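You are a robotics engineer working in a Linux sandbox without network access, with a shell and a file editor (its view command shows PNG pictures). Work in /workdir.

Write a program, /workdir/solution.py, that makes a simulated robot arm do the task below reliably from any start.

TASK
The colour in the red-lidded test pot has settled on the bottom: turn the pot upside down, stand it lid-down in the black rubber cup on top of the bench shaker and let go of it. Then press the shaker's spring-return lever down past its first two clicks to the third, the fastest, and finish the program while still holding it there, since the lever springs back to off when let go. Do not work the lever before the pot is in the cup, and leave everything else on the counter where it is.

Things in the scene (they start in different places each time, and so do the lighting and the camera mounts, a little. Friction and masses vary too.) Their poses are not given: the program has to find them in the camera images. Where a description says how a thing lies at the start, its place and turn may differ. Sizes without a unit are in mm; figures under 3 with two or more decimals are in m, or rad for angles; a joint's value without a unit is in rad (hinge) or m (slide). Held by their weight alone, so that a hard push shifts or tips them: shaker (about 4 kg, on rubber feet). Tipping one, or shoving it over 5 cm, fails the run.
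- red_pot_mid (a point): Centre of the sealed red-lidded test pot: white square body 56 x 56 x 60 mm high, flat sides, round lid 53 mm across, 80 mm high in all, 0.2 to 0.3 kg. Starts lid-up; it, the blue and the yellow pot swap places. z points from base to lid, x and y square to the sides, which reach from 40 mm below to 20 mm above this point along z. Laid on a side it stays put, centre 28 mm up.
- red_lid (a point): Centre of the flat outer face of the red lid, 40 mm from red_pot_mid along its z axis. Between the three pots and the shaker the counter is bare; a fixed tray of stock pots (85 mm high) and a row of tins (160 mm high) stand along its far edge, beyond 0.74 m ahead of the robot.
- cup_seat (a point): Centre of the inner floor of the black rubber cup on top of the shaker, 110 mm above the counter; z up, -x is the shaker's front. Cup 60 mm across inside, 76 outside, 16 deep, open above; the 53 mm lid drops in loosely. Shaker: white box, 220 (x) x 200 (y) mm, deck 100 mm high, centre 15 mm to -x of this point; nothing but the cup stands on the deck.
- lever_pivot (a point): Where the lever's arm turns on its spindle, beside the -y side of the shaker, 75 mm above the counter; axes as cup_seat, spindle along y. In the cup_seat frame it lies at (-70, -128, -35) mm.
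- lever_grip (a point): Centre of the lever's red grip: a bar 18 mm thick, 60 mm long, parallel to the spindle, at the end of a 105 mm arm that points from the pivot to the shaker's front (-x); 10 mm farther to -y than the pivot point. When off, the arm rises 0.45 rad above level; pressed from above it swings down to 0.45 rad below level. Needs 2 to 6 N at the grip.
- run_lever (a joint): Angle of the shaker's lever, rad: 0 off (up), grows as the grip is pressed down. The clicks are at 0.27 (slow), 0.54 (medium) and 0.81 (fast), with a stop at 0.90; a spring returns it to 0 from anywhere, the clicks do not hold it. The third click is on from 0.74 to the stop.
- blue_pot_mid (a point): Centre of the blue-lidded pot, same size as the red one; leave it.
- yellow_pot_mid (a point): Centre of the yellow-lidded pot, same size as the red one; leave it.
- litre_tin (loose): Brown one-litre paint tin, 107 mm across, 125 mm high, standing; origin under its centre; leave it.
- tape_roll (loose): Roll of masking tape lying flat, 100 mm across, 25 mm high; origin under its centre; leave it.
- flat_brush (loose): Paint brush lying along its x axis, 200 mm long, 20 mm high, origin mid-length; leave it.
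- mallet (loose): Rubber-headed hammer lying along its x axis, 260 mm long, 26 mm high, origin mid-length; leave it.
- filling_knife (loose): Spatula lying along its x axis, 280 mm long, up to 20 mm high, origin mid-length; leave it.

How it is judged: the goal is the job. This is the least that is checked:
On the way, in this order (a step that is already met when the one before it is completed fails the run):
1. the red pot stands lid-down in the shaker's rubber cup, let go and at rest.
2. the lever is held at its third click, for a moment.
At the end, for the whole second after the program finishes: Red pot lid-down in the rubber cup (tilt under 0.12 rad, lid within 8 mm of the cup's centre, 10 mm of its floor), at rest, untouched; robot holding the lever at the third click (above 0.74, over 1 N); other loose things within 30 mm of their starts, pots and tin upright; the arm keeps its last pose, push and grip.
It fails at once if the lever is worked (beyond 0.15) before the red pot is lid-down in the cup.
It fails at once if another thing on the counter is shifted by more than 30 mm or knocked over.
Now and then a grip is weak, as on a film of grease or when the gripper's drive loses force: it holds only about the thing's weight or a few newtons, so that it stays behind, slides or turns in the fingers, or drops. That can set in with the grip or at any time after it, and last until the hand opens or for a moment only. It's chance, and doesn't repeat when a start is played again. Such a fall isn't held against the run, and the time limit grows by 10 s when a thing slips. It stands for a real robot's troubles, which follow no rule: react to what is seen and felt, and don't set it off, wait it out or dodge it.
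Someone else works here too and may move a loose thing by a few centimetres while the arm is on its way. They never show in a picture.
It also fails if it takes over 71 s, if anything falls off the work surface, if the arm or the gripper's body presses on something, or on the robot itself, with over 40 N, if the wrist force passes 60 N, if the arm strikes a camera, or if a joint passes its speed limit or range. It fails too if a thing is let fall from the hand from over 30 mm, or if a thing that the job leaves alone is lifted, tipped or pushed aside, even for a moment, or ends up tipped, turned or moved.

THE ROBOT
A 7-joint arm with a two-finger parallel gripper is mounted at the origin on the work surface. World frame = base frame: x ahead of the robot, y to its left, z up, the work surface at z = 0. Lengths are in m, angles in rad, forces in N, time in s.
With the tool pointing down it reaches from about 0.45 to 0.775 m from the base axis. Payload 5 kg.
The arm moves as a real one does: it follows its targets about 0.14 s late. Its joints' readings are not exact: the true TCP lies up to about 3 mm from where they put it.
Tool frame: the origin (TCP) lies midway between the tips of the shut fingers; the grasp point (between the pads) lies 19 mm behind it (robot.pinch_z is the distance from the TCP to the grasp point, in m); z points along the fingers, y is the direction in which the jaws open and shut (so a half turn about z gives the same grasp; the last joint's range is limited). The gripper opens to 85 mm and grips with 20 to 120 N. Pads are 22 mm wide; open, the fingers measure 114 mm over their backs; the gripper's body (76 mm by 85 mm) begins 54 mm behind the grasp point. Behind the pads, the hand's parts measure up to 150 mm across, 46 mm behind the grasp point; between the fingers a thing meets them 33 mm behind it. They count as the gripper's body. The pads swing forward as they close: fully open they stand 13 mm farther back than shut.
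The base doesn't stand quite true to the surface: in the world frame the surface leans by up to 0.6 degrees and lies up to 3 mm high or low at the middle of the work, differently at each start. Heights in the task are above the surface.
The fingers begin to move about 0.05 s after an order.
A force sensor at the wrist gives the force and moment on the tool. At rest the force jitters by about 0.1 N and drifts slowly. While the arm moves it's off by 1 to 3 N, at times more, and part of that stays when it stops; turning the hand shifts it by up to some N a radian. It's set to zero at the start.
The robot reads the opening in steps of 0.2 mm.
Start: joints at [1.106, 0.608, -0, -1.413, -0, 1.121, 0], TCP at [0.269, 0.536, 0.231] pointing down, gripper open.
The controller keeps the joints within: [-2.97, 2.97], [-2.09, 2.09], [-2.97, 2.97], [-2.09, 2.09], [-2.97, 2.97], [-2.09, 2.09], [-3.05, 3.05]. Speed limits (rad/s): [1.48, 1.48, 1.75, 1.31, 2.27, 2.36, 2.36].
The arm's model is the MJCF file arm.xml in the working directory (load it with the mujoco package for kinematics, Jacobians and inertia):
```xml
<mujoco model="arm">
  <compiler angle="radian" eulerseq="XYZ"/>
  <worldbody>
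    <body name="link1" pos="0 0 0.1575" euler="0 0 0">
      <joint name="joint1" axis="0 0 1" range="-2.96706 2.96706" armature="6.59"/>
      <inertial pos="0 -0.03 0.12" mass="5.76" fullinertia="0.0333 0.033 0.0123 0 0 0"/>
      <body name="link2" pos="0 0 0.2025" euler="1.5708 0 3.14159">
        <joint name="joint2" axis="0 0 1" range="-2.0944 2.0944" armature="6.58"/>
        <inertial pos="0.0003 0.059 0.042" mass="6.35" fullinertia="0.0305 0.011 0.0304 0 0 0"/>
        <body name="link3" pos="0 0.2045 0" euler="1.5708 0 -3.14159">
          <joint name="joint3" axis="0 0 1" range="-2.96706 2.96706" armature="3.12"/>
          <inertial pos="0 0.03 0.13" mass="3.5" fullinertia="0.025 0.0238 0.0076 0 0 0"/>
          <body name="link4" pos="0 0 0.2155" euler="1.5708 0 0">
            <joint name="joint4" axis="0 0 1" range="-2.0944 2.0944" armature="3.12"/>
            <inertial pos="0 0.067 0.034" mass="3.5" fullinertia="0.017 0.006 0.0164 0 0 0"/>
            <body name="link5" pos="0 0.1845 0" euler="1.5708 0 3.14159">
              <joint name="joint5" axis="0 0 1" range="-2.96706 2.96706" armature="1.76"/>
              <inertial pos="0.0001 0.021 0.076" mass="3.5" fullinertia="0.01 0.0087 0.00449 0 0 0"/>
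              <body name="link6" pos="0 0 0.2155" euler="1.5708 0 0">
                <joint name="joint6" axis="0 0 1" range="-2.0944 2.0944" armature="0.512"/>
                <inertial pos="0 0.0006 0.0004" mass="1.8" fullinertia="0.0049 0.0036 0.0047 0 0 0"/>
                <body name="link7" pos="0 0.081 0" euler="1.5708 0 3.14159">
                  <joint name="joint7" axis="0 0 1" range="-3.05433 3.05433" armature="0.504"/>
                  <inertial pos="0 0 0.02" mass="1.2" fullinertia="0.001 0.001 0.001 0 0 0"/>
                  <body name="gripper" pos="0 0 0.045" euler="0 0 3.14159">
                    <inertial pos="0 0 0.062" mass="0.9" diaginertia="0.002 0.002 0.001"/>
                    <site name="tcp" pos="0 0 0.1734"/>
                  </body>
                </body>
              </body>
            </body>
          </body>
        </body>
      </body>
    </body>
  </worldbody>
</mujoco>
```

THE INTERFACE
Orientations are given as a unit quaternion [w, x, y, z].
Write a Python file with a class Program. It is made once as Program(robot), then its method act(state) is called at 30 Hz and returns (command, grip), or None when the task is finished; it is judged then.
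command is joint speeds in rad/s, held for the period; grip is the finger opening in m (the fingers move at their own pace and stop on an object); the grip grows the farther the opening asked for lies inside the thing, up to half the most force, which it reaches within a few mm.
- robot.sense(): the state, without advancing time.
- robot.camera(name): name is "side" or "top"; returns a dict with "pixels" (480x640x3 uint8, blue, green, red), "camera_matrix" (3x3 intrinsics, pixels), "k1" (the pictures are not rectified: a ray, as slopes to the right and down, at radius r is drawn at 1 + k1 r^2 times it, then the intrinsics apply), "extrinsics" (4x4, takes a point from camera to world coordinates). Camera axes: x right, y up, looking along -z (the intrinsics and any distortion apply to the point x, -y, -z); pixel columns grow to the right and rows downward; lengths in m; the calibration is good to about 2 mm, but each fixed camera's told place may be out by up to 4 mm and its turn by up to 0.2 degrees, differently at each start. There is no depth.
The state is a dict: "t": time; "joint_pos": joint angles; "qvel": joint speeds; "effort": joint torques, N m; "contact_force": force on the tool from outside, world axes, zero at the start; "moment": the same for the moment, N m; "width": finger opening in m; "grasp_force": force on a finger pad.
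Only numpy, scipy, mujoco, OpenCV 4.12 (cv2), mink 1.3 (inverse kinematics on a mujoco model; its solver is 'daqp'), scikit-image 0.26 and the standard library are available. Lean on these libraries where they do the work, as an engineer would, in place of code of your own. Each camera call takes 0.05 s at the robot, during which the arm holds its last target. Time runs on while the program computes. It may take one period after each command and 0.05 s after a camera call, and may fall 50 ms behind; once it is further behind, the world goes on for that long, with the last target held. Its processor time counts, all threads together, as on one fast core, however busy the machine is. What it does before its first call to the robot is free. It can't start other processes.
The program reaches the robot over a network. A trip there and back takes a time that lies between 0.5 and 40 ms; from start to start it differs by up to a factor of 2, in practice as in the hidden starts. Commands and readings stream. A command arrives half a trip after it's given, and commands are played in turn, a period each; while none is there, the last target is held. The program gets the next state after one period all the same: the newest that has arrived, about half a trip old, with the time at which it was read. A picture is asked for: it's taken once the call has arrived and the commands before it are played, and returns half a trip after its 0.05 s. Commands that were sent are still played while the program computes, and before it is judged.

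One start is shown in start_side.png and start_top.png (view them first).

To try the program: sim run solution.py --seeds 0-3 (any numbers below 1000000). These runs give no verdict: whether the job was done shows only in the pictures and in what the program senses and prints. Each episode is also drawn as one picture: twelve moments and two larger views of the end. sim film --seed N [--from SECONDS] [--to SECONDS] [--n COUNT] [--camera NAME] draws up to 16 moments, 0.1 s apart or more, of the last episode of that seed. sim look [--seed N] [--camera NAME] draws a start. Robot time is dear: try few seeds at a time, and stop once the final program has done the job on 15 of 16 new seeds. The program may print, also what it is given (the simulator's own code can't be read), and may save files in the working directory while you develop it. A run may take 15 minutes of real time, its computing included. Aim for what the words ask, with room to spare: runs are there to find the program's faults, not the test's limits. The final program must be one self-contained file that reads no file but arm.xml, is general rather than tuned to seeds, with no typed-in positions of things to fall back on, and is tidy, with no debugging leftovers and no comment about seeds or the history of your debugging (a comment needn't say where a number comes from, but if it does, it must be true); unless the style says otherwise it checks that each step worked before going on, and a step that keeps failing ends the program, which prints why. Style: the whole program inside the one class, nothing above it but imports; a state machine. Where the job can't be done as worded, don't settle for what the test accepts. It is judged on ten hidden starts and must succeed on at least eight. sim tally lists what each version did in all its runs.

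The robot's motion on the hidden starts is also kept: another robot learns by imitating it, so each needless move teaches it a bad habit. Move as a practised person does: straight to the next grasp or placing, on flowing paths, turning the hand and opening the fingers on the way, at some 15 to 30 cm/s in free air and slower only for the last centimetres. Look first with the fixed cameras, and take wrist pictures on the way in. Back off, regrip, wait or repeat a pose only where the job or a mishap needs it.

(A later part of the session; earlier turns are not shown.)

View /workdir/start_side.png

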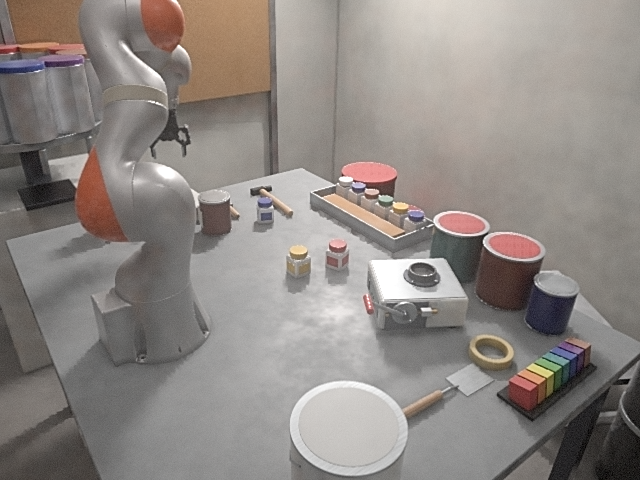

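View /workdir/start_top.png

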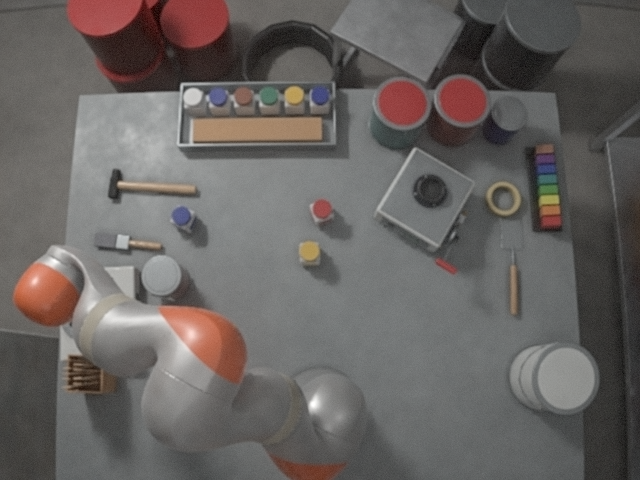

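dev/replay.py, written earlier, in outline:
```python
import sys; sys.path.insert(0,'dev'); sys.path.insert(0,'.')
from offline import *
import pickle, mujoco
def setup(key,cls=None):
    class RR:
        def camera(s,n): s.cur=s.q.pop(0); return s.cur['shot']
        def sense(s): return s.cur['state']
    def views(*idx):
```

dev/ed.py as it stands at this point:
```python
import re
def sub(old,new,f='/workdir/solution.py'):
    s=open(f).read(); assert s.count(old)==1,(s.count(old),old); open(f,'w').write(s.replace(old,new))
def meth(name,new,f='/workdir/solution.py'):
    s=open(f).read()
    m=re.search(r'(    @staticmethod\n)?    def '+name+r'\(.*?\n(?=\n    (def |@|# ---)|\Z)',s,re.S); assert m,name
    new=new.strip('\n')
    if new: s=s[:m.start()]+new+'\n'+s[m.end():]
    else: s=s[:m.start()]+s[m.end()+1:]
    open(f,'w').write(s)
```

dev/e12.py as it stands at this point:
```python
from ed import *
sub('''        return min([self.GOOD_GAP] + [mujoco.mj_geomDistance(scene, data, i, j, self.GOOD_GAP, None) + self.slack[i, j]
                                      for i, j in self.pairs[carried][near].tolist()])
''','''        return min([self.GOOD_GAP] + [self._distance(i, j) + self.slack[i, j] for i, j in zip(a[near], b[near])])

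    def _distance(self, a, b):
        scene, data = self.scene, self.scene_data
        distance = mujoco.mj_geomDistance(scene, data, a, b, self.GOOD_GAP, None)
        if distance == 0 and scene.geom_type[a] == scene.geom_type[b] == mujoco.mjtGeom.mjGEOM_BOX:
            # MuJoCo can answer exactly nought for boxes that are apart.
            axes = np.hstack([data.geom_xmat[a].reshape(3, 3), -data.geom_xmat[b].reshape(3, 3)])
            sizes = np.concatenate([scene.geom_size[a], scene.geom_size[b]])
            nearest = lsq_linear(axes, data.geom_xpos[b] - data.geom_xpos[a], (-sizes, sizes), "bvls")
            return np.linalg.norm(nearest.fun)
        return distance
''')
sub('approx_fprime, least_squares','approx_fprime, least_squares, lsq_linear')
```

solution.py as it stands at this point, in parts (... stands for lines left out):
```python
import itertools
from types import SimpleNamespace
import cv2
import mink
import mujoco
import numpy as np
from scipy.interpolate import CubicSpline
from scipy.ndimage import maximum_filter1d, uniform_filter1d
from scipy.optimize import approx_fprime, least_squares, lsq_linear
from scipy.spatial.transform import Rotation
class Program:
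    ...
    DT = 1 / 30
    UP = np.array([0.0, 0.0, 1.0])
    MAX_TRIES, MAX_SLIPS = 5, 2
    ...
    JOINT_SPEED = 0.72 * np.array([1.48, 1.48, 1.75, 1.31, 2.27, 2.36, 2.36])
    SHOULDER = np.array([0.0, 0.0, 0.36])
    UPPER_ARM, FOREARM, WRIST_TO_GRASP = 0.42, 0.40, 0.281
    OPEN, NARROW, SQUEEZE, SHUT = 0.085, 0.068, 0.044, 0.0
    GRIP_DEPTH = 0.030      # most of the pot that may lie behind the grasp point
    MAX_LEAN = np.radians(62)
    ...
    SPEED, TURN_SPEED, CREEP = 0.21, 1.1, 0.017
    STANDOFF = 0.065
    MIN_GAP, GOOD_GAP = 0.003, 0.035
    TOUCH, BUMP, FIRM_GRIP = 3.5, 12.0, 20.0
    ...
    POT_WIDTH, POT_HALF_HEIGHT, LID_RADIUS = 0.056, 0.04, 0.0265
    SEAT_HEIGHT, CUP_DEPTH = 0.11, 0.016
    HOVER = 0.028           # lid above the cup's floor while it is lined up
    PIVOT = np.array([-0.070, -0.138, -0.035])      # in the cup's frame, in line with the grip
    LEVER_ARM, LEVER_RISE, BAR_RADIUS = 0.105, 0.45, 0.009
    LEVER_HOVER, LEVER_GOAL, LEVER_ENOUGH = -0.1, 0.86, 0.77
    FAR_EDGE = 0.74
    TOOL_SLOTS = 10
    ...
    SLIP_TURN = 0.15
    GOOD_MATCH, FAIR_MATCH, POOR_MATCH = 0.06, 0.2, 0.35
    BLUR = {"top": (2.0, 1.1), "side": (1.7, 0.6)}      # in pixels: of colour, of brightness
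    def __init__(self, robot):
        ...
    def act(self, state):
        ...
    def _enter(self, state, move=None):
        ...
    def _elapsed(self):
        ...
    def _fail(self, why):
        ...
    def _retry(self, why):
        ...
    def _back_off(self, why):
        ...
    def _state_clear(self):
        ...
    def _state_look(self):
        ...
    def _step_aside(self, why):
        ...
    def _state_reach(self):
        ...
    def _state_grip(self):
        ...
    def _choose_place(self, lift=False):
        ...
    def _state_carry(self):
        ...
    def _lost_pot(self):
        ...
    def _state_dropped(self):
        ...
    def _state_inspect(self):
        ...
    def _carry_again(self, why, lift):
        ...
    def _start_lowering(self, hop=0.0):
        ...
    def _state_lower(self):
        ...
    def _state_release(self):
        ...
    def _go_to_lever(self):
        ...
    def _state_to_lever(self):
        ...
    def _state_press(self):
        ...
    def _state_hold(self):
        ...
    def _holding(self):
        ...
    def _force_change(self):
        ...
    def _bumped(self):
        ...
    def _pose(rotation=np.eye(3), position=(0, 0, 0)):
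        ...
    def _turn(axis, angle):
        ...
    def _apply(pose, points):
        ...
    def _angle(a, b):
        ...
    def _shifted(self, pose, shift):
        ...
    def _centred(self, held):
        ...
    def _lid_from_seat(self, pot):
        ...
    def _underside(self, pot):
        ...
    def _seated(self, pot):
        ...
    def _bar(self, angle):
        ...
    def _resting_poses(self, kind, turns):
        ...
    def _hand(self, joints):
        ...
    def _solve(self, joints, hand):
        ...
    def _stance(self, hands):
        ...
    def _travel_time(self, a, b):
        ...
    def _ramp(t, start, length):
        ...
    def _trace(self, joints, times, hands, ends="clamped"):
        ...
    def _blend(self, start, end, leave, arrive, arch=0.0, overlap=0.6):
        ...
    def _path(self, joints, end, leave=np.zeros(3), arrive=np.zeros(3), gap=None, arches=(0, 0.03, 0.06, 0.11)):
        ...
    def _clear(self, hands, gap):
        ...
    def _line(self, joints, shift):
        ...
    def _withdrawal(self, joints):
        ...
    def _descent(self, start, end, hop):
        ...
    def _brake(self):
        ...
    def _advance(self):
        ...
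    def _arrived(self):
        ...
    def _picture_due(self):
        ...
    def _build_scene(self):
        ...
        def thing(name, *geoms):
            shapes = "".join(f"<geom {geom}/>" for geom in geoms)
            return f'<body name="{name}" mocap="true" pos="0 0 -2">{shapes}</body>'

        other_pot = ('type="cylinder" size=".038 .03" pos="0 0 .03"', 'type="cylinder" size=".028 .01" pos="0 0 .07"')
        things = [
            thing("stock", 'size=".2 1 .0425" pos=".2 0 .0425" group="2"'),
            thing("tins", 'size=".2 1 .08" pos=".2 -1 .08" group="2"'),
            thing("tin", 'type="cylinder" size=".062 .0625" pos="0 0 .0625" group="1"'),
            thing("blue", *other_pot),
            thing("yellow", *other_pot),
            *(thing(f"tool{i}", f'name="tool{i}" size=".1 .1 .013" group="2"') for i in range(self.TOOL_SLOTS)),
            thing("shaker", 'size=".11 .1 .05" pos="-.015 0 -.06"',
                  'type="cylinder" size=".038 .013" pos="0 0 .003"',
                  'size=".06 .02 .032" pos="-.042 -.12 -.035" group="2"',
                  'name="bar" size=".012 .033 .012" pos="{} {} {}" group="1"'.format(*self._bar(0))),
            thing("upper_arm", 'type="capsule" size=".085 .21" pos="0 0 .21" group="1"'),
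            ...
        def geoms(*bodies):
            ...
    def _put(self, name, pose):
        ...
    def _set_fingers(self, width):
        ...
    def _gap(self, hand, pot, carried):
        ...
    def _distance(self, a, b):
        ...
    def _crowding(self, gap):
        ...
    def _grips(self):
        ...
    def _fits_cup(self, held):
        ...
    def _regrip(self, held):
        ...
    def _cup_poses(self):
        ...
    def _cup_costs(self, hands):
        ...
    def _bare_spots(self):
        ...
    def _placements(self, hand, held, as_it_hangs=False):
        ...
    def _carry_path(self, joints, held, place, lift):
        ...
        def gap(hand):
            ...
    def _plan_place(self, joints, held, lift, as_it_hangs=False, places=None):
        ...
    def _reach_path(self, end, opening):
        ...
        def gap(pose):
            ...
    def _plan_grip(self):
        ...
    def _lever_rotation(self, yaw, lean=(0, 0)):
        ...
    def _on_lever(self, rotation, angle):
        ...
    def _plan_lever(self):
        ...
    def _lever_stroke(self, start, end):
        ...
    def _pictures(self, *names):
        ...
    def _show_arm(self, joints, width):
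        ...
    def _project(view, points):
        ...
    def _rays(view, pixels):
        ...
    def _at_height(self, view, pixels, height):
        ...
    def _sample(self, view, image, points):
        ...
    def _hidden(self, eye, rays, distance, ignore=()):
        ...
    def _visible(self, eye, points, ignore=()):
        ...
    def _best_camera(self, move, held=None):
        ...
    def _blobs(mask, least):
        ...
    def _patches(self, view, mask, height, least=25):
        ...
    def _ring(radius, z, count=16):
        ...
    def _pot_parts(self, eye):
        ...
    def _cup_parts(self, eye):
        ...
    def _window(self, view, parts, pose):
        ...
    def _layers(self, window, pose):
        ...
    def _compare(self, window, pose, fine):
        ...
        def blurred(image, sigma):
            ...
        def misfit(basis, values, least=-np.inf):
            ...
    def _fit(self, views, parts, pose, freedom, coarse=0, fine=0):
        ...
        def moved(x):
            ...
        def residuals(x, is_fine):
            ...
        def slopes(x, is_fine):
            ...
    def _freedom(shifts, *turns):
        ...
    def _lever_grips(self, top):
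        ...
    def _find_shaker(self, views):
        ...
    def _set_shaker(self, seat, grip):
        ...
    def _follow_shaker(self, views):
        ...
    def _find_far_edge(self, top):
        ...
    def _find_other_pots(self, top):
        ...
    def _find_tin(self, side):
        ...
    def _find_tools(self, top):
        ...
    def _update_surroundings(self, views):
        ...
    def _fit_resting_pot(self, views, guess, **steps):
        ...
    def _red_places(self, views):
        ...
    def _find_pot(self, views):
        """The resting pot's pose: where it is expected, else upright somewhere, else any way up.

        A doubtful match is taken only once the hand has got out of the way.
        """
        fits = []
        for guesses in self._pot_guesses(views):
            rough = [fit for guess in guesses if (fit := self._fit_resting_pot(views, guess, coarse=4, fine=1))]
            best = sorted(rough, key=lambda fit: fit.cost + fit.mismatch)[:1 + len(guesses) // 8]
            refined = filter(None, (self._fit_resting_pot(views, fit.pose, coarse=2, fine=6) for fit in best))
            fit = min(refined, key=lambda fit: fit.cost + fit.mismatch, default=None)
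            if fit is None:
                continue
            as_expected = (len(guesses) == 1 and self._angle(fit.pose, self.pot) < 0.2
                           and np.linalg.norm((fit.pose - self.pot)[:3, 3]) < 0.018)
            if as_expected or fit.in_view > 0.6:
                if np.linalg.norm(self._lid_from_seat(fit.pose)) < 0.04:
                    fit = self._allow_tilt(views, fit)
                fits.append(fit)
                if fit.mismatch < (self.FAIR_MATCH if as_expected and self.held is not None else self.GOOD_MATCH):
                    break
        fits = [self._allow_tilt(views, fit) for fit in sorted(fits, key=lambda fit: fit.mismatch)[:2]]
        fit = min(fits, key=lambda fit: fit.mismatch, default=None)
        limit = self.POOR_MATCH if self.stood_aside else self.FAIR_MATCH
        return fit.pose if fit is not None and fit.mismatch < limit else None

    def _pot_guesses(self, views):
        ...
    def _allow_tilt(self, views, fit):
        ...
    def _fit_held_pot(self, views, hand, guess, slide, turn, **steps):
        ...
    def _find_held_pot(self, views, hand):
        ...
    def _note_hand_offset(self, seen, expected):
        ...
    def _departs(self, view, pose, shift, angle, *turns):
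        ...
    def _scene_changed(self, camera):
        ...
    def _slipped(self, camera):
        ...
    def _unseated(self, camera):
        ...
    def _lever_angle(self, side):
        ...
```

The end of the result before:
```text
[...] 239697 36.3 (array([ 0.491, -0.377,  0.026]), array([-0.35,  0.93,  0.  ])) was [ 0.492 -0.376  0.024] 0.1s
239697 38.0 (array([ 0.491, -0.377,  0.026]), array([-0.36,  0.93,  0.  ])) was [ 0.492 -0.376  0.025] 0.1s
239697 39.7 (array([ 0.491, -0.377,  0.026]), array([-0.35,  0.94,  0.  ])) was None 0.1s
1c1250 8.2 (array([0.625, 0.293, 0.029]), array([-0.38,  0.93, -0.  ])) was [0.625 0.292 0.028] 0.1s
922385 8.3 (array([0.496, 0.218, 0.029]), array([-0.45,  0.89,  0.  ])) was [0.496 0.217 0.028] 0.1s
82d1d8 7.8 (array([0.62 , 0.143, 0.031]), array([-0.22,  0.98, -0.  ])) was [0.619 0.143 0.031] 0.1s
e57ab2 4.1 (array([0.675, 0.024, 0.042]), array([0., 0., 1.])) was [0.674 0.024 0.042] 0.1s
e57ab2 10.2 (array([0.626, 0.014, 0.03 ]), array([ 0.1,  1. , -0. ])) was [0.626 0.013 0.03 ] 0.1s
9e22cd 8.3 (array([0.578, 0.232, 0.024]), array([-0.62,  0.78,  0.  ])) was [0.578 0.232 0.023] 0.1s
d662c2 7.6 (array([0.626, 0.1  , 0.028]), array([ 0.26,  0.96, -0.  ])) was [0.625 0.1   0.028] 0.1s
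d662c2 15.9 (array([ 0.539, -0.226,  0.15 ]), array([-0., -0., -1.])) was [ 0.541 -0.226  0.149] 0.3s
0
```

```bash
cd /workdir && cat > dev/t2.py <<'E'
import sys; sys.path.insert(0,'dev')
import solution_hook
E
rm dev/t2.py; OMP_NUM_THREADS=1 python - <<'E'
import sys; sys.path.insert(0,'dev'); sys.path.insert(0,'.')
import solution, glob, os, numpy as np
o=solution.Program._allow_tilt
def f(s,v,fit):
    r=o(s,v,fit); print('      ',r.pose[:3,3].round(3),r.pose[:3,2].round(1),'mis %.3f cost %.3f view %.2f cams %d'%(r.mismatch,r.cost,r.in_view,len(r.eyes))); return r
solution.Program._allow_tilt=f
sys.argv=['x']+[x[9:15] for x in sorted(glob.glob('data/run_*'),key=os.path.getmtime)[-26:] if '239697' not in x]
exec(open('dev/relook.py').read())
E
```

```text
       [0.626 0.1   0.028] [ 0.3  1.  -0. ] mis 0.016 cost 0.151 view 1.85 cams 2
d662c2 7.6 (array([0.626, 0.1  , 0.028]), array([ 0.26,  0.96, -0.  ])) was [0.625 0.1   0.028] 0.1s
       [ 0.539 -0.226  0.15 ] [-0. -0. -1.] mis 0.017 cost 0.210 view 1.45 cams 2
       [ 0.539 -0.226  0.15 ] [-0. -0. -1.] mis 0.017 cost 0.210 view 1.45 cams 2
d662c2 15.9 (array([ 0.539, -0.226,  0.15 ]), array([-0., -0., -1.])) was [ 0.541 -0.226  0.149] 0.2s
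       [0.578 0.232 0.024] [-0.6  0.8  0. ] mis 0.053 cost 0.160 view 1.23 cams 2
9e22cd 8.3 (array([0.578, 0.232, 0.024]), array([-0.62,  0.78,  0.  ])) was [0.578 0.232 0.023] 0.1s
       [0.675 0.024 0.042] [0. 0. 1.] mis 0.006 cost 0.138 view 1.22 cams 2
e57ab2 4.1 (array([0.675, 0.024, 0.042]), array([0., 0., 1.])) was [0.674 0.024 0.042] 0.1s
       [0.626 0.014 0.03 ] [ 0.1  1.  -0. ] mis 0.018 cost 0.196 view 1.68 cams 2
e57ab2 10.2 (array([0.626, 0.014, 0.03 ]), array([ 0.1,  1. , -0. ])) was [0.626 0.013 0.03 ] 0.1s
       [0.62  0.143 0.031] [-0.2  1.  -0. ] mis 0.014 cost 0.169 view 1.58 cams 2
82d1d8 7.8 (array([0.62 , 0.143, 0.031]), array([-0.22,  0.98, -0.  ])) was [0.619 0.143 0.031] 0.1s
       [0.496 0.218 0.029] [-0.5  0.9  0. ] mis 0.009 cost 0.098 view 1.20 cams 2
922385 8.3 (array([0.496, 0.218, 0.029]), array([-0.45,  0.89,  0.  ])) was [0.496 0.217 0.028] 0.1s
       [0.625 0.293 0.029] [-0.4  0.9 -0. ] mis 0.037 cost 0.083 view 1.51 cams 2
1c1250 8.2 (array([0.625, 0.293, 0.029]), array([-0.38,  0.93, -0.  ])) was [0.625 0.292 0.028] 0.1s
       [0.537 0.273 0.031] [-0.6  0.8 -0. ] mis 0.023 cost 0.168 view 1.26 cams 2
5e2d3b 6.9 (array([0.537, 0.273, 0.031]), array([-0.57,  0.82, -0.  ])) was [0.537 0.273 0.031] 0.1s
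       [0.62  0.152 0.032] [ 0.3 -1.   0. ] mis 0.027 cost 0.077 view 1.08 cams 2
d60dbc 7.2 (array([0.62 , 0.152, 0.032]), array([ 0.29, -0.96,  0.  ])) was [0.62  0.152 0.032] 0.1s
       [0.641 0.045 0.037] [0. 0. 1.] mis 0.006 cost 0.073 view 1.43 cams 2
e11c59 3.4 (array([0.641, 0.045, 0.037]), array([0., 0., 1.])) was [0.64  0.045 0.037] 0.1s
       [0.622 0.133 0.026] [ 0.5 -0.9 -0. ] mis 0.029 cost 0.173 view 1.04 cams 2
e11c59 8.7 (array([0.622, 0.133, 0.026]), array([ 0.45, -0.89, -0.  ])) was [0.622 0.133 0.026] 0.1s
       [0.464 0.032 0.038] [0. 0. 1.] mis 0.004 cost 0.103 view 2.00 cams 2
5f8883 3.1 (array([0.464, 0.032, 0.038]), array([0., 0., 1.])) was [0.47  0.042 0.031] 0.1s
       [0.441 0.168 0.038] [-0.2  1.  -0. ] mis 0.046 cost 0.185 view 0.70 cams 1
5f8883 11.6 (array([0.441, 0.168, 0.038]), array([-0.24,  0.97, -0.  ])) was [0.45  0.185 0.027] 0.0s
       [ 0.575 -0.165  0.151] [ 0.  0. -1.] mis 1.000 cost 0.269 view 1.80 cams 2
       [0.449 0.184 0.028] [-0.2  1.   0. ] mis 0.090 cost 0.240 view 1.00 cams 1
       [0.45  0.186 0.027] [-0.2  1.   0. ] mis 0.090 cost 0.239 view 1.00 cams 1
5f8883 13.6 (array([0.449, 0.184, 0.028]), array([-0.23,  0.97,  0.  ])) was [0.45  0.185 0.027] 0.8s
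       [0.5   0.169 0.029] [ 0.1 -1.   0. ] mis 0.018 cost 0.067 view 0.99 cams 2
693405 7.0 (array([0.5  , 0.169, 0.029]), array([ 0.1, -1. ,  0. ])) was [0.5   0.169 0.029] 0.1s
       [0.42  0.154 0.028] [ 0.1 -1.   0. ] mis 0.021 cost 0.076 view 0.91 cams 2
cfc184 8.8 (array([0.42 , 0.154, 0.028]), array([ 0.14, -0.99,  0.  ])) was [0.42  0.154 0.028] 0.1s
       [0.52  0.178 0.04 ] [0. 0. 1.] mis 0.007 cost 0.080 view 2.00 cams 2
f9b251 2.7 (array([0.52 , 0.178, 0.04 ]), array([0., 0., 1.])) was [0.52  0.178 0.04 ] 0.1s
       [0.511 0.105 0.027] [-0. -1.  0.] mis 0.030 cost 0.191 view 0.96 cams 1
       [0.546 0.183 0.043] [0. 0. 1.] mis 0.962 cost 0.439 view 1.32 cams 2
f9b251 6.1 (array([0.511, 0.105, 0.027]), array([-0.05, -1.  ,  0.  ])) was [0.519 0.117 0.02 ] 0.7s
       [0.619 0.155 0.03 ] [-0.2  1.   0. ] mis 0.021 cost 0.206 view 1.54 cams 2
2b0bc3 7.2 (array([0.619, 0.155, 0.03 ]), array([-0.24,  0.97,  0.  ])) was [0.619 0.155 0.03 ] 0.1s
       [ 0.609 -0.041  0.038] [ 0. -0. -1.] mis 0.156 cost 0.385 view 1.23 cams 2
       [ 0.577 -0.051  0.026] [-0.3  1.   0. ] mis 0.224 cost 0.404 view 0.77 cams 1
2b0bc3 15.7 (array([ 0.609, -0.041,  0.038]), array([ 0., -0., -1.])) was [ 0.576 -0.05   0.029] 2.6s
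       [0.581 0.154 0.03 ] [-0.5  0.9 -0. ] mis 0.018 cost 0.184 view 1.38 cams 2
2b0bc3 22.9 (array([0.581, 0.154, 0.03 ]), array([-0.49,  0.87, -0.  ])) was [0.58  0.154 0.03 ] 0.1s
       [0.447 0.431 0.038] [0. 0. 1.] mis 0.009 cost 0.126 view 0.71 cams 1
2a699e 2.2 (array([0.447, 0.431, 0.038]), array([0., 0., 1.])) was [0.45  0.437 0.035] 0.0s
       [0.536 0.425 0.027] [-0.6  0.8 -0. ] mis 0.017 cost 0.175 view 1.62 cams 2
2a699e 7.6 (array([0.536, 0.425, 0.027]), array([-0.57,  0.82, -0.  ])) was [0.536 0.425 0.027] 0.1s
       [0.622 0.21  0.027] [ 0.3 -0.9  0. ] mis 0.020 cost 0.137 view 1.08 cams 2
78cced 6.8 (array([0.622, 0.21 , 0.027]), array([ 0.35, -0.94,  0.  ])) was [0.622 0.21  0.027] 0.1s
       [ 0.587 -0.104  0.148] [ 0.  0. -1.] mis 1.000 cost 0.257 view 1.79 cams 2
       [0.592 0.103 0.028] [-0.3  0.9  0. ] mis 0.316 cost 0.301 view 0.86 cams 1
       [0.53  0.048 0.028] [0.7 0.7 0. ] mis 0.378 cost 0.274 view 0.79 cams 1
78cced 11.7 None was [0.596 0.104 0.025] 2.2s
       [ 0.587 -0.104  0.148] [ 0.  0. -1.] mis 1.000 cost 0.263 view 1.79 cams 2
       [0.524 0.082 0.026] [-0.4 -0.9  0. ] mis 0.033 cost 0.141 view 1.87 cams 2
       [0.496 0.045 0.05 ] [-0.4 -0.9  0. ] mis 0.353 cost 0.435 view 1.99 cams 2
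78cced 15.3 (array([0.524, 0.082, 0.026]), array([-0.37, -0.93,  0.  ])) was [0.524 0.082 0.026] 2.1s
       [0.576 0.256 0.03 ] [-0.4  0.9 -0. ] mis 0.027 cost 0.088 view 1.35 cams 2
a98b00 6.3 (array([0.576, 0.256, 0.03 ]), array([-0.38,  0.92, -0.  ])) was [0.576 0.256 0.03 ] 0.1s
       [0.471 0.295 0.041] [0. 0. 1.] mis 0.010 cost 0.164 view 0.93 cams 1
       [0.471 0.295 0.041] [0. 0. 1.] mis 0.390 cost 0.148 view 1.27 cams 2
aecc0c 2.6 (array([0.471, 0.295, 0.041]), array([0., 0., 1.])) was [0.462 0.28  0.05 ] 0.5s
       [0.582 0.245 0.032] [-0.2  1.  -0. ] mis 0.029 cost 0.166 view 1.60 cams 2
aecc0c 7.8 (array([0.582, 0.245, 0.032]), array([-0.24,  0.97, -0.  ])) was [0.582 0.245 0.032] 0.1s
       [ 0.562 -0.247  0.163] [ 0.   0.4 -0.9] mis 0.067 cost 0.225 view 1.84 cams 2
       [ 0.555 -0.251  0.134] [ 0.6  0.8 -0. ] mis 0.337 cost 0.636 view 1.45 cams 2
       [ 0.543 -0.237  0.13 ] [0.8 0.6 0. ] mis 0.424 cost 0.684 view 1.69 cams 2
       [ 0.562 -0.247  0.163] [ 0.   0.4 -0.9] mis 0.067 cost 0.225 view 1.84 cams 2
       [ 0.602 -0.217  0.131] [ 0. -0. -1.] mis 0.206 cost 0.491 view 1.35 cams 2
aecc0c 13.3 (array([ 0.562, -0.247,  0.163]), array([ 0.03,  0.35, -0.93])) was [ 0.608 -0.204  0.131] 4.2s
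       [ 0.569 -0.242  0.159] [-0.   0.3 -0.9] mis 0.040 cost 0.138 view 1.91 cams 2
       [ 0.569 -0.242  0.159] [-0.   0.3 -0.9] mis 0.040 cost 0.138 view 1.91 cams 2
       [ 0.612 -0.201  0.129] [ 0.   0.4 -0.9] mis 0.138 cost 0.216 view 1.18 cams 2
aecc0c 20.3 (array([ 0.569, -0.242,  0.159]), array([-0.  ,  0.33, -0.94])) was [ 0.569 -0.242  0.159] 0.6s
       [0.542 0.004 0.031] [-0.3  1.   0. ] mis 0.016 cost 0.184 view 1.35 cams 2
066899 7.5 (array([0.542, 0.004, 0.031]), array([-0.28,  0.96,  0.  ])) was [0.542 0.004 0.031] 0.1s
       [ 0.592 -0.011  0.038] [0. 0. 1.] mis 0.004 cost 0.065 view 1.29 cams 2
a5e2c3 3.6 (array([ 0.592, -0.011,  0.038]), array([0., 0., 1.])) was [ 0.592 -0.011  0.038] 0.1s
       [ 0.592 -0.014  0.038] [0. 0. 1.] mis 0.008 cost 0.175 view 0.29 cams 1
a5e2c3 7.1 (array([ 0.592, -0.014,  0.038]), array([0., 0., 1.])) was [ 0.593 -0.013  0.037] 0.1s
       [0.62  0.12  0.026] [-0.1  1.   0. ] mis 0.016 cost 0.166 view 1.66 cams 2
a5e2c3 12.2 (array([0.62 , 0.12 , 0.026]), array([-0.13,  0.99,  0.  ])) was [0.62  0.12  0.026] 0.1s
       [0.623 0.314 0.022] [-0.5  0.9 -0. ] mis 0.015 cost 0.131 view 1.31 cams 2
41b3a1 7.5 (array([0.623, 0.314, 0.022]), array([-0.5 ,  0.87, -0.  ])) was [0.623 0.314 0.022] 0.1s
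       [ 0.517 -0.132  0.169] [ 0.  0. -1.] mis 0.227 cost 0.401 view 1.85 cams 2
       [ 0.515 -0.135  0.169] [ 0.  0. -1.] mis 0.273 cost 0.375 view 1.97 cams 2
       [ 0.498 -0.155  0.112] [0.7 0.7 0. ] mis 0.429 cost 0.312 view 1.07 cams 2
       [ 0.517 -0.132  0.169] [ 0.  0. -1.] mis 0.227 cost 0.401 view 1.85 cams 2
       [ 0.515 -0.135  0.169] [ 0.  0. -1.] mis 0.273 cost 0.375 view 1.97 cams 2
41b3a1 14.1 None was [ 0.636 -0.002  0.039] 3.7s
       [ 0.521 -0.131  0.155] [-0.3 -0.3 -0.9] mis 0.020 cost 0.151 view 1.89 cams 2
       [ 0.521 -0.131  0.155] [-0.3 -0.3 -0.9] mis 0.020 cost 0.151 view 1.89 cams 2
       [ 0.636 -0.002  0.039] [0. 0. 1.] mis 1.000 cost 0.006 view 1.00 cams 1
41b3a1 18.7 (array([ 0.521, -0.131,  0.155]), array([-0.27, -0.35, -0.9 ])) was [ 0.521 -0.131  0.155] 0.4s
       [0.52  0.042 0.026] [-0.7  0.7  0. ] mis 0.062 cost 0.146 view 1.87 cams 2
       [0.523 0.069 0.042] [ 0.  0. -1.] mis 0.463 cost 0.522 view 1.77 cams 2
355bad 7.7 (array([0.52 , 0.042, 0.026]), array([-0.7 ,  0.71,  0.  ])) was [0.52  0.042 0.026] 3.6s
```

```bash
cd /workdir && OMP_NUM_THREADS=1 python - <<'E'
import sys; sys.path.insert(0,'dev')
from replay import *
T=[]
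for key,ph in (('41b3a1','inspect'),('41b3a1','look'),('355bad','inspect'),('066899','inspect'),('a5e2c3','inspect'),('2b0bc3','look')):
    L,p,views=setup(key)
    i=[i for i,x in enumerate(L['pics']) if x['phase']==ph and x['name']=='top' and x['state']['t']>10][0]
    v=views(i)[0]; im=L['pics'][i]['shot']['pixels'].copy()
    g=np.stack(np.meshgrid(np.arange(640),np.arange(480)),-1)
    h=p._hidden(v.eye,p._rays(v,g),v.eye[2]-.2).reshape(480,640)
    im=cv2.resize(im,None,fx=2,fy=2); h=cv2.resize(h.astype(np.uint8),None,fx=2,fy=2,interpolation=0)
    cv2.drawContours(im,cv2.findContours(h,cv2.RETR_LIST,cv2.CHAIN_APPROX_NONE)[0],-1,(0,255,0),1)
    T.append(im[180:800,340:840])
cv2.imwrite('dev/m.png',np.vstack([np.hstack(T[:3]),np.hstack(T[3:])]))
E
```

View /workdir/dev/m.png

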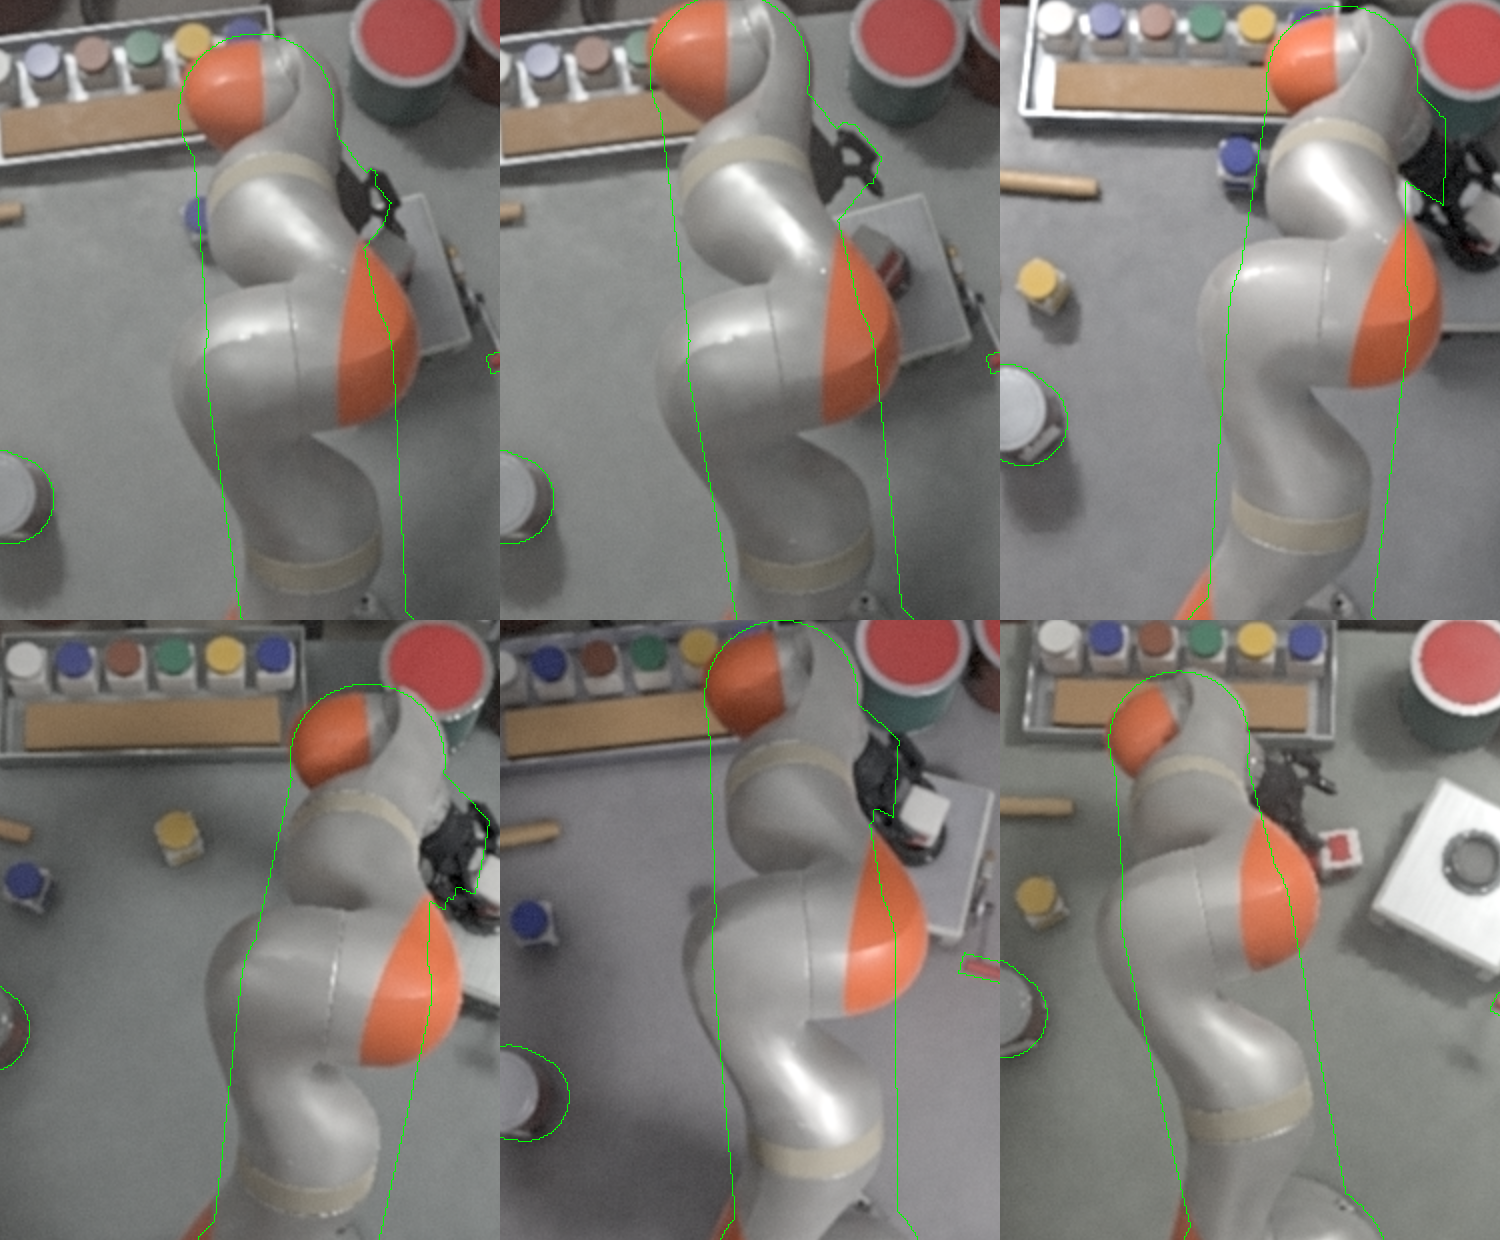

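```bash
cd /workdir/dev && cat > e12.py <<'E'
from ed import *
sub('''size=".085 .21" pos="0 0 .21" group="1"'),''','''size=".085 .21" pos="0 0 .21" group="1"',
                  'type="capsule" size=".078" fromto="0 -.04 .42 0 .04 .42" group="1"'),''')
sub('''                if fit.mismatch < (self.FAIR_MATCH if as_expected and self.held is not None else self.GOOD_MATCH):''','''                if fit.mismatch < self.GOOD_MATCH * (2 if as_expected else 1):''')
sub("limit = self.POOR_MATCH if self.stood_aside else self.FAIR_MATCH","limit = self.POOR_MATCH if self.stood_aside else 2 * self.GOOD_MATCH")
E
python e12.py; cd ..; OMP_NUM_THREADS=1 python - <<'E'
import sys; sys.path.insert(0,'dev')
from replay import *
T=[]
for key,ph in (('41b3a1','inspect'),('41b3a1','look'),('355bad','inspect'),('066899','inspect'),('a5e2c3','inspect'),('2b0bc3','look')):
    L,p,views=setup(key)
    i=[i for i,x in enumerate(L['pics']) if x['phase']==ph and x['name']=='top' and x['state']['t']>10][0]
    v=views(i)[0]; im=L['pics'][i]['shot']['pixels'].copy()
    g=np.stack(np.meshgrid(np.arange(640),np.arange(480)),-1)
    h=p._hidden(v.eye,p._rays(v,g),v.eye[2]-.02).reshape(480,640)
    im=cv2.resize(im,None,fx=2,fy=2); h=cv2.resize(h.astype(np.uint8),None,fx=2,fy=2,interpolation=0)
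    cv2.drawContours(im,cv2.findContours(h,cv2.RETR_LIST,cv2.CHAIN_APPROX_NONE)[0],-1,(0,255,0),1)
    T.append(im[180:650,340:840])
cv2.imwrite('dev/m.png',np.vstack([np.hstack(T[:3]),np.hstack(T[3:])]))
E
OMP_NUM_THREADS=1 python - <<'E'
import sys; sys.path.insert(0,'dev'); sys.path.insert(0,'.')
import solution, glob, os, numpy as np
o=solution.Program._allow_tilt
def f(s,v,fit):
    r=o(s,v,fit)
    if r.mismatch<.3: print('mis %.3f view %.2f'%(r.mismatch,r.in_view),end=' | ')
    return r
solution.Program._allow_tilt=f
keys=[x[9:15] for x in sorted(glob.glob('data/run_*'),key=os.path.getmtime)[-26:] if '239697' not in x]
sys.argv=['x']+keys
exec(open('dev/relook.py').read())
print('hover')
for key in keys:
    L,p,views=setup(key); P=L['pics']
    for i,x in enumerate(P):
        if x['phase']=='inspect' and x['name']=='top':
            V=views(i,i+1); p.held=x['held']; h=p._hand(P[i+1]['state']['joint_pos']); q=p._find_held_pot(V,h); e=h@p.held
            F=[f[4] for f in L['fits'] if abs(f[0]-x['state']['t'])<.2 and f[4] and f[1]=='inspect']
            w=[p._window(v,p._pot_parts,e) for v in V]
            print(key,'%.1f'%x['state']['t'],[a and round(a.in_view,2) for a in w], None if q is None else (((q-e)[:3,3]*1e3).round(1),round(p._angle(q,e),3)),'was',F and (((F[-1]['pose']-e)[:3,3]*1e3).round(1),round(p._angle(F[-1]['pose'],e),3)))
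            break
E
OMP_NUM_THREADS=1 python dev/offline.py | grep -c NO
```

View /workdir/dev/m.png

```text
mis 0.016 view 1.85 | d662c2 7.6 (array([0.626, 0.1  , 0.028]), array([ 0.26,  0.96, -0.  ])) was [0.625 0.1   0.028] 0.1s
mis 0.017 view 1.45 | mis 0.017 view 1.45 | d662c2 15.9 (array([ 0.539, -0.226,  0.15 ]), array([-0., -0., -1.])) was [ 0.541 -0.226  0.149] 0.3s
mis 0.053 view 1.23 | 9e22cd 8.3 (array([0.578, 0.232, 0.024]), array([-0.62,  0.78,  0.  ])) was [0.578 0.232 0.023] 0.1s
mis 0.006 view 1.22 | e57ab2 4.1 (array([0.675, 0.024, 0.042]), array([0., 0., 1.])) was [0.674 0.024 0.042] 0.1s
mis 0.018 view 1.68 | e57ab2 10.2 (array([0.626, 0.014, 0.03 ]), array([ 0.1,  1. , -0. ])) was [0.626 0.013 0.03 ] 0.1s
mis 0.014 view 1.58 | 82d1d8 7.8 (array([0.62 , 0.143, 0.031]), array([-0.22,  0.98, -0.  ])) was [0.619 0.143 0.031] 0.1s
mis 0.009 view 1.20 | 922385 8.3 (array([0.496, 0.218, 0.029]), array([-0.45,  0.89,  0.  ])) was [0.496 0.217 0.028] 0.1s
mis 0.037 view 1.51 | 1c1250 8.2 (array([0.625, 0.293, 0.029]), array([-0.38,  0.93, -0.  ])) was [0.625 0.292 0.028] 0.1s
mis 0.023 view 1.26 | 5e2d3b 6.9 (array([0.537, 0.273, 0.031]), array([-0.57,  0.82, -0.  ])) was [0.537 0.273 0.031] 0.1s
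mis 0.027 view 1.08 | d60dbc 7.2 (array([0.62 , 0.152, 0.032]), array([ 0.29, -0.96,  0.  ])) was [0.62  0.152 0.032] 0.1s
mis 0.006 view 1.43 | e11c59 3.4 (array([0.641, 0.045, 0.037]), array([0., 0., 1.])) was [0.64  0.045 0.037] 0.1s
mis 0.029 view 1.04 | e11c59 8.7 (array([0.622, 0.133, 0.026]), array([ 0.45, -0.89, -0.  ])) was [0.622 0.133 0.026] 0.1s
mis 0.004 view 2.00 | 5f8883 3.1 (array([0.464, 0.032, 0.038]), array([0., 0., 1.])) was [0.47  0.042 0.031] 0.1s
mis 0.046 view 0.70 | 5f8883 11.6 (array([0.441, 0.168, 0.038]), array([-0.24,  0.97, -0.  ])) was [0.45  0.185 0.027] 0.0s
mis 0.090 view 1.00 | 5f8883 13.6 (array([0.45 , 0.186, 0.027]), array([-0.23,  0.97,  0.  ])) was [0.45  0.185 0.027] 0.0s
mis 0.018 view 0.99 | 693405 7.0 (array([0.5  , 0.169, 0.029]), array([ 0.1, -1. ,  0. ])) was [0.5   0.169 0.029] 0.1s
mis 0.021 view 0.91 | cfc184 8.8 (array([0.42 , 0.154, 0.028]), array([ 0.14, -0.99,  0.  ])) was [0.42  0.154 0.028] 0.1s
mis 0.007 view 2.00 | f9b251 2.7 (array([0.52 , 0.178, 0.04 ]), array([0., 0., 1.])) was [0.52  0.178 0.04 ] 0.1s
mis 0.030 view 0.96 | f9b251 6.1 (array([0.511, 0.105, 0.027]), array([-0.05, -1.  ,  0.  ])) was [0.519 0.117 0.02 ] 0.7s
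mis 0.021 view 1.54 | 2b0bc3 7.2 (array([0.619, 0.155, 0.03 ]), array([-0.24,  0.97,  0.  ])) was [0.619 0.155 0.03 ] 0.1s
mis 0.007 view 0.69 | mis 0.154 view 1.23 | 2b0bc3 15.7 (array([ 0.578, -0.051,  0.026]), array([-0.17,  0.99,  0.  ])) was [ 0.576 -0.05   0.029] 0.8s
mis 0.018 view 1.38 | 2b0bc3 22.9 (array([0.581, 0.154, 0.03 ]), array([-0.49,  0.87, -0.  ])) was [0.58  0.154 0.03 ] 0.1s
mis 0.009 view 0.71 | 2a699e 2.2 (array([0.447, 0.431, 0.038]), array([0., 0., 1.])) was [0.45  0.437 0.035] 0.0s
mis 0.017 view 1.62 | 2a699e 7.6 (array([0.536, 0.425, 0.027]), array([-0.57,  0.82, -0.  ])) was [0.536 0.425 0.027] 0.1s
mis 0.020 view 1.08 | 78cced 6.8 (array([0.622, 0.21 , 0.027]), array([ 0.35, -0.94,  0.  ])) was [0.622 0.21  0.027] 0.1s
78cced 11.7 None was [0.596 0.104 0.025] 2.2s
mis 0.033 view 1.87 | 78cced 15.3 (array([0.524, 0.082, 0.026]), array([-0.37, -0.93,  0.  ])) was [0.524 0.082 0.026] 2.1s
mis 0.027 view 1.35 | a98b00 6.3 (array([0.576, 0.256, 0.03 ]), array([-0.38,  0.92, -0.  ])) was [0.576 0.256 0.03 ] 0.1s
mis 0.008 view 0.90 | aecc0c 2.6 (array([0.469, 0.292, 0.043]), array([0., 0., 1.])) was [0.462 0.28  0.05 ] 0.0s
mis 0.029 view 1.60 | aecc0c 7.8 (array([0.582, 0.245, 0.032]), array([-0.24,  0.97, -0.  ])) was [0.582 0.245 0.032] 0.1s
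mis 0.067 view 1.84 | mis 0.067 view 1.84 | mis 0.206 view 1.35 | aecc0c 13.3 (array([ 0.562, -0.247,  0.163]), array([ 0.03,  0.35, -0.93])) was [ 0.608 -0.204  0.131] 4.3s
mis 0.040 view 1.91 | mis 0.040 view 1.91 | mis 0.138 view 1.18 | aecc0c 20.3 (array([ 0.569, -0.242,  0.159]), array([-0.  ,  0.33, -0.94])) was [ 0.569 -0.242  0.159] 0.6s
mis 0.016 view 1.35 | 066899 7.5 (array([0.542, 0.004, 0.031]), array([-0.28,  0.96,  0.  ])) was [0.542 0.004 0.031] 0.1s
mis 0.004 view 1.29 | a5e2c3 3.6 (array([ 0.592, -0.011,  0.038]), array([0., 0., 1.])) was [ 0.592 -0.011  0.038] 0.1s
mis 0.008 view 0.29 | a5e2c3 7.1 (array([ 0.592, -0.014,  0.038]), array([0., 0., 1.])) was [ 0.593 -0.013  0.037] 0.1s
mis 0.016 view 1.66 | a5e2c3 12.2 (array([0.62 , 0.12 , 0.026]), array([-0.13,  0.99,  0.  ])) was [0.62  0.12  0.026] 0.1s
mis 0.015 view 1.31 | 41b3a1 7.5 (array([0.623, 0.314, 0.022]), array([-0.5 ,  0.87, -0.  ])) was [0.623 0.314 0.022] 0.1s
mis 0.171 view 1.87 | mis 0.153 view 1.77 | mis 0.232 view 1.25 | mis 0.153 view 1.77 | mis 0.171 view 1.87 | 41b3a1 14.1 None was [ 0.636 -0.002  0.039] 3.9s
mis 0.020 view 1.89 | mis 0.020 view 1.89 | 41b3a1 18.7 (array([ 0.521, -0.131,  0.155]), array([-0.27, -0.35, -0.9 ])) was [ 0.521 -0.131  0.155] 0.5s
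mis 0.062 view 1.87 | 355bad 7.7 (array([0.52 , 0.042, 0.026]), array([-0.7 ,  0.71,  0.  ])) was [0.52  0.042 0.026] 3.6s
hover
d662c2 12.7 [np.float64(0.54), np.float64(0.86)] (array([-1.3, -0.4, -1.1]), np.float64(0.001)) was (array([ 0.1,  0.1, -1.2]), np.float64(0.021))
9e22cd 13.5 [np.float64(0.62), np.float64(0.86)] (array([ 0.1, -0.6, -0.5]), np.float64(0.0)) was (array([ 0.3,  0.3, -0.3]), np.float64(0.032))
e57ab2 14.8 [np.float64(0.49), np.float64(0.85)] (array([-0.1,  0.8,  2.5]), np.float64(0.0)) was (array([1.8, 2.3, 1.3]), np.float64(0.008))
82d1d8 12.4 [np.float64(0.61), np.float64(0.87)] (array([ 0.2,  0.2, -1.8]), np.float64(0.001)) was (array([ 1.4,  1.2, -2. ]), np.float64(0.026))
922385 13.4 [np.float64(0.57), np.float64(0.84)] (array([-0.6, -1.2, -5.1]), np.float64(0.0)) was (array([ 0.8,  0.4, -5.8]), np.float64(0.029))
1c1250 13.4 [np.float64(0.61), np.float64(0.86)] (array([ 2.1, -1.8, -1.4]), np.float64(0.0)) was (array([ 2.3, -1.3, -2.4]), np.float64(0.008))
5e2d3b 12.4 [np.float64(0.52), np.float64(0.85)] (array([ 0.3, -1.2,  1.5]), np.float64(0.0)) was (array([ 0.3, -1.1,  1.6]), np.float64(0.0))
d60dbc 13.3 [np.float64(0.6), np.float64(0.85)] (array([-1.1, -1.5, -1.1]), np.float64(0.0)) was (array([-1. , -1.6, -1.2]), np.float64(0.0))
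e11c59 15.1 [np.float64(0.41), np.float64(0.82)] (array([-0.8, -1.7,  2.1]), np.float64(0.0)) was (array([-0.7, -1.8,  2.1]), np.float64(0.0))
5f8883 5.6 [np.float64(0.73), np.float64(0.91)] (array([ -0.3, -13.9,   6.1]), np.float64(0.014)) was (array([ 8. , -1.9, -2.4]), np.float64(0.0))
693405 13.2 [np.float64(0.62), np.float64(0.85)] (array([-1. , -5.8,  0.2]), np.float64(0.067)) was (array([-1.2, -5.3,  1.2]), np.float64(0.0))
cfc184 6.3 [np.float64(0.57), np.float64(0.28)] (array([-3. , -1.3,  0.2]), np.float64(0.0)) was (array([-3. , -1.3,  0.3]), np.float64(0.0))
f9b251 13.3 [np.float64(0.53), np.float64(0.85)] (array([  8.3,   7.9, -21.8]), np.float64(0.001)) was (array([  8.3,   8. , -21.9]), np.float64(0.001))
2b0bc3 12.1 [np.float64(0.53), np.float64(0.86)] None was (array([30. , 40.5, -6.4]), np.float64(1.393))
2a699e 12.8 [np.float64(0.64), np.float64(0.84)] (array([-2.5, -6.4,  0.6]), np.float64(0.0)) was (array([-2.5, -6.4,  0.6]), np.float64(0.0))
78cced 21.7 [np.float64(0.7), np.float64(0.57)] (array([-1.7,  0.3,  1.4]), np.float64(0.0)) was (array([-1.7,  0.3,  1.4]), np.float64(0.0))
a98b00 11.9 [np.float64(0.49), np.float64(0.87)] (array([-0.1, -1.9,  2.6]), np.float64(0.0)) was (array([-0.1, -1.9,  2.6]), np.float64(0.0))
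aecc0c 26.8 [np.float64(0.49), np.float64(0.85)] (array([ 0.5,  1.5, -0.3]), np.float64(0.001)) was (array([ 0.5,  1.5, -0.3]), np.float64(0.001))
066899 12.3 [np.float64(0.51), np.float64(0.87)] (array([ 1.4, -0.3,  1.4]), np.float64(0.001)) was (array([ 1.4, -0.3,  1.4]), np.float64(0.001))
a5e2c3 16.9 [np.float64(0.54), np.float64(0.86)] (array([-1.5, -3.6,  0.2]), np.float64(0.001)) was (array([-1.5, -3.6,  0.2]), np.float64(0.001))
41b3a1 12.6 [np.float64(0.53), np.float64(0.97)] (array([-2.4, -5.8, -8.3]), np.float64(0.076)) was (array([-6.1, -9.2, -9.1]), np.float64(0.052))
355bad 15.2 [np.float64(0.59), np.float64(0.86)] (array([ 0.6,  0.1, -4.9]), np.float64(0.0)) was (array([ 0.6,  0.1, -4.9]), np.float64(0.0))
0
```

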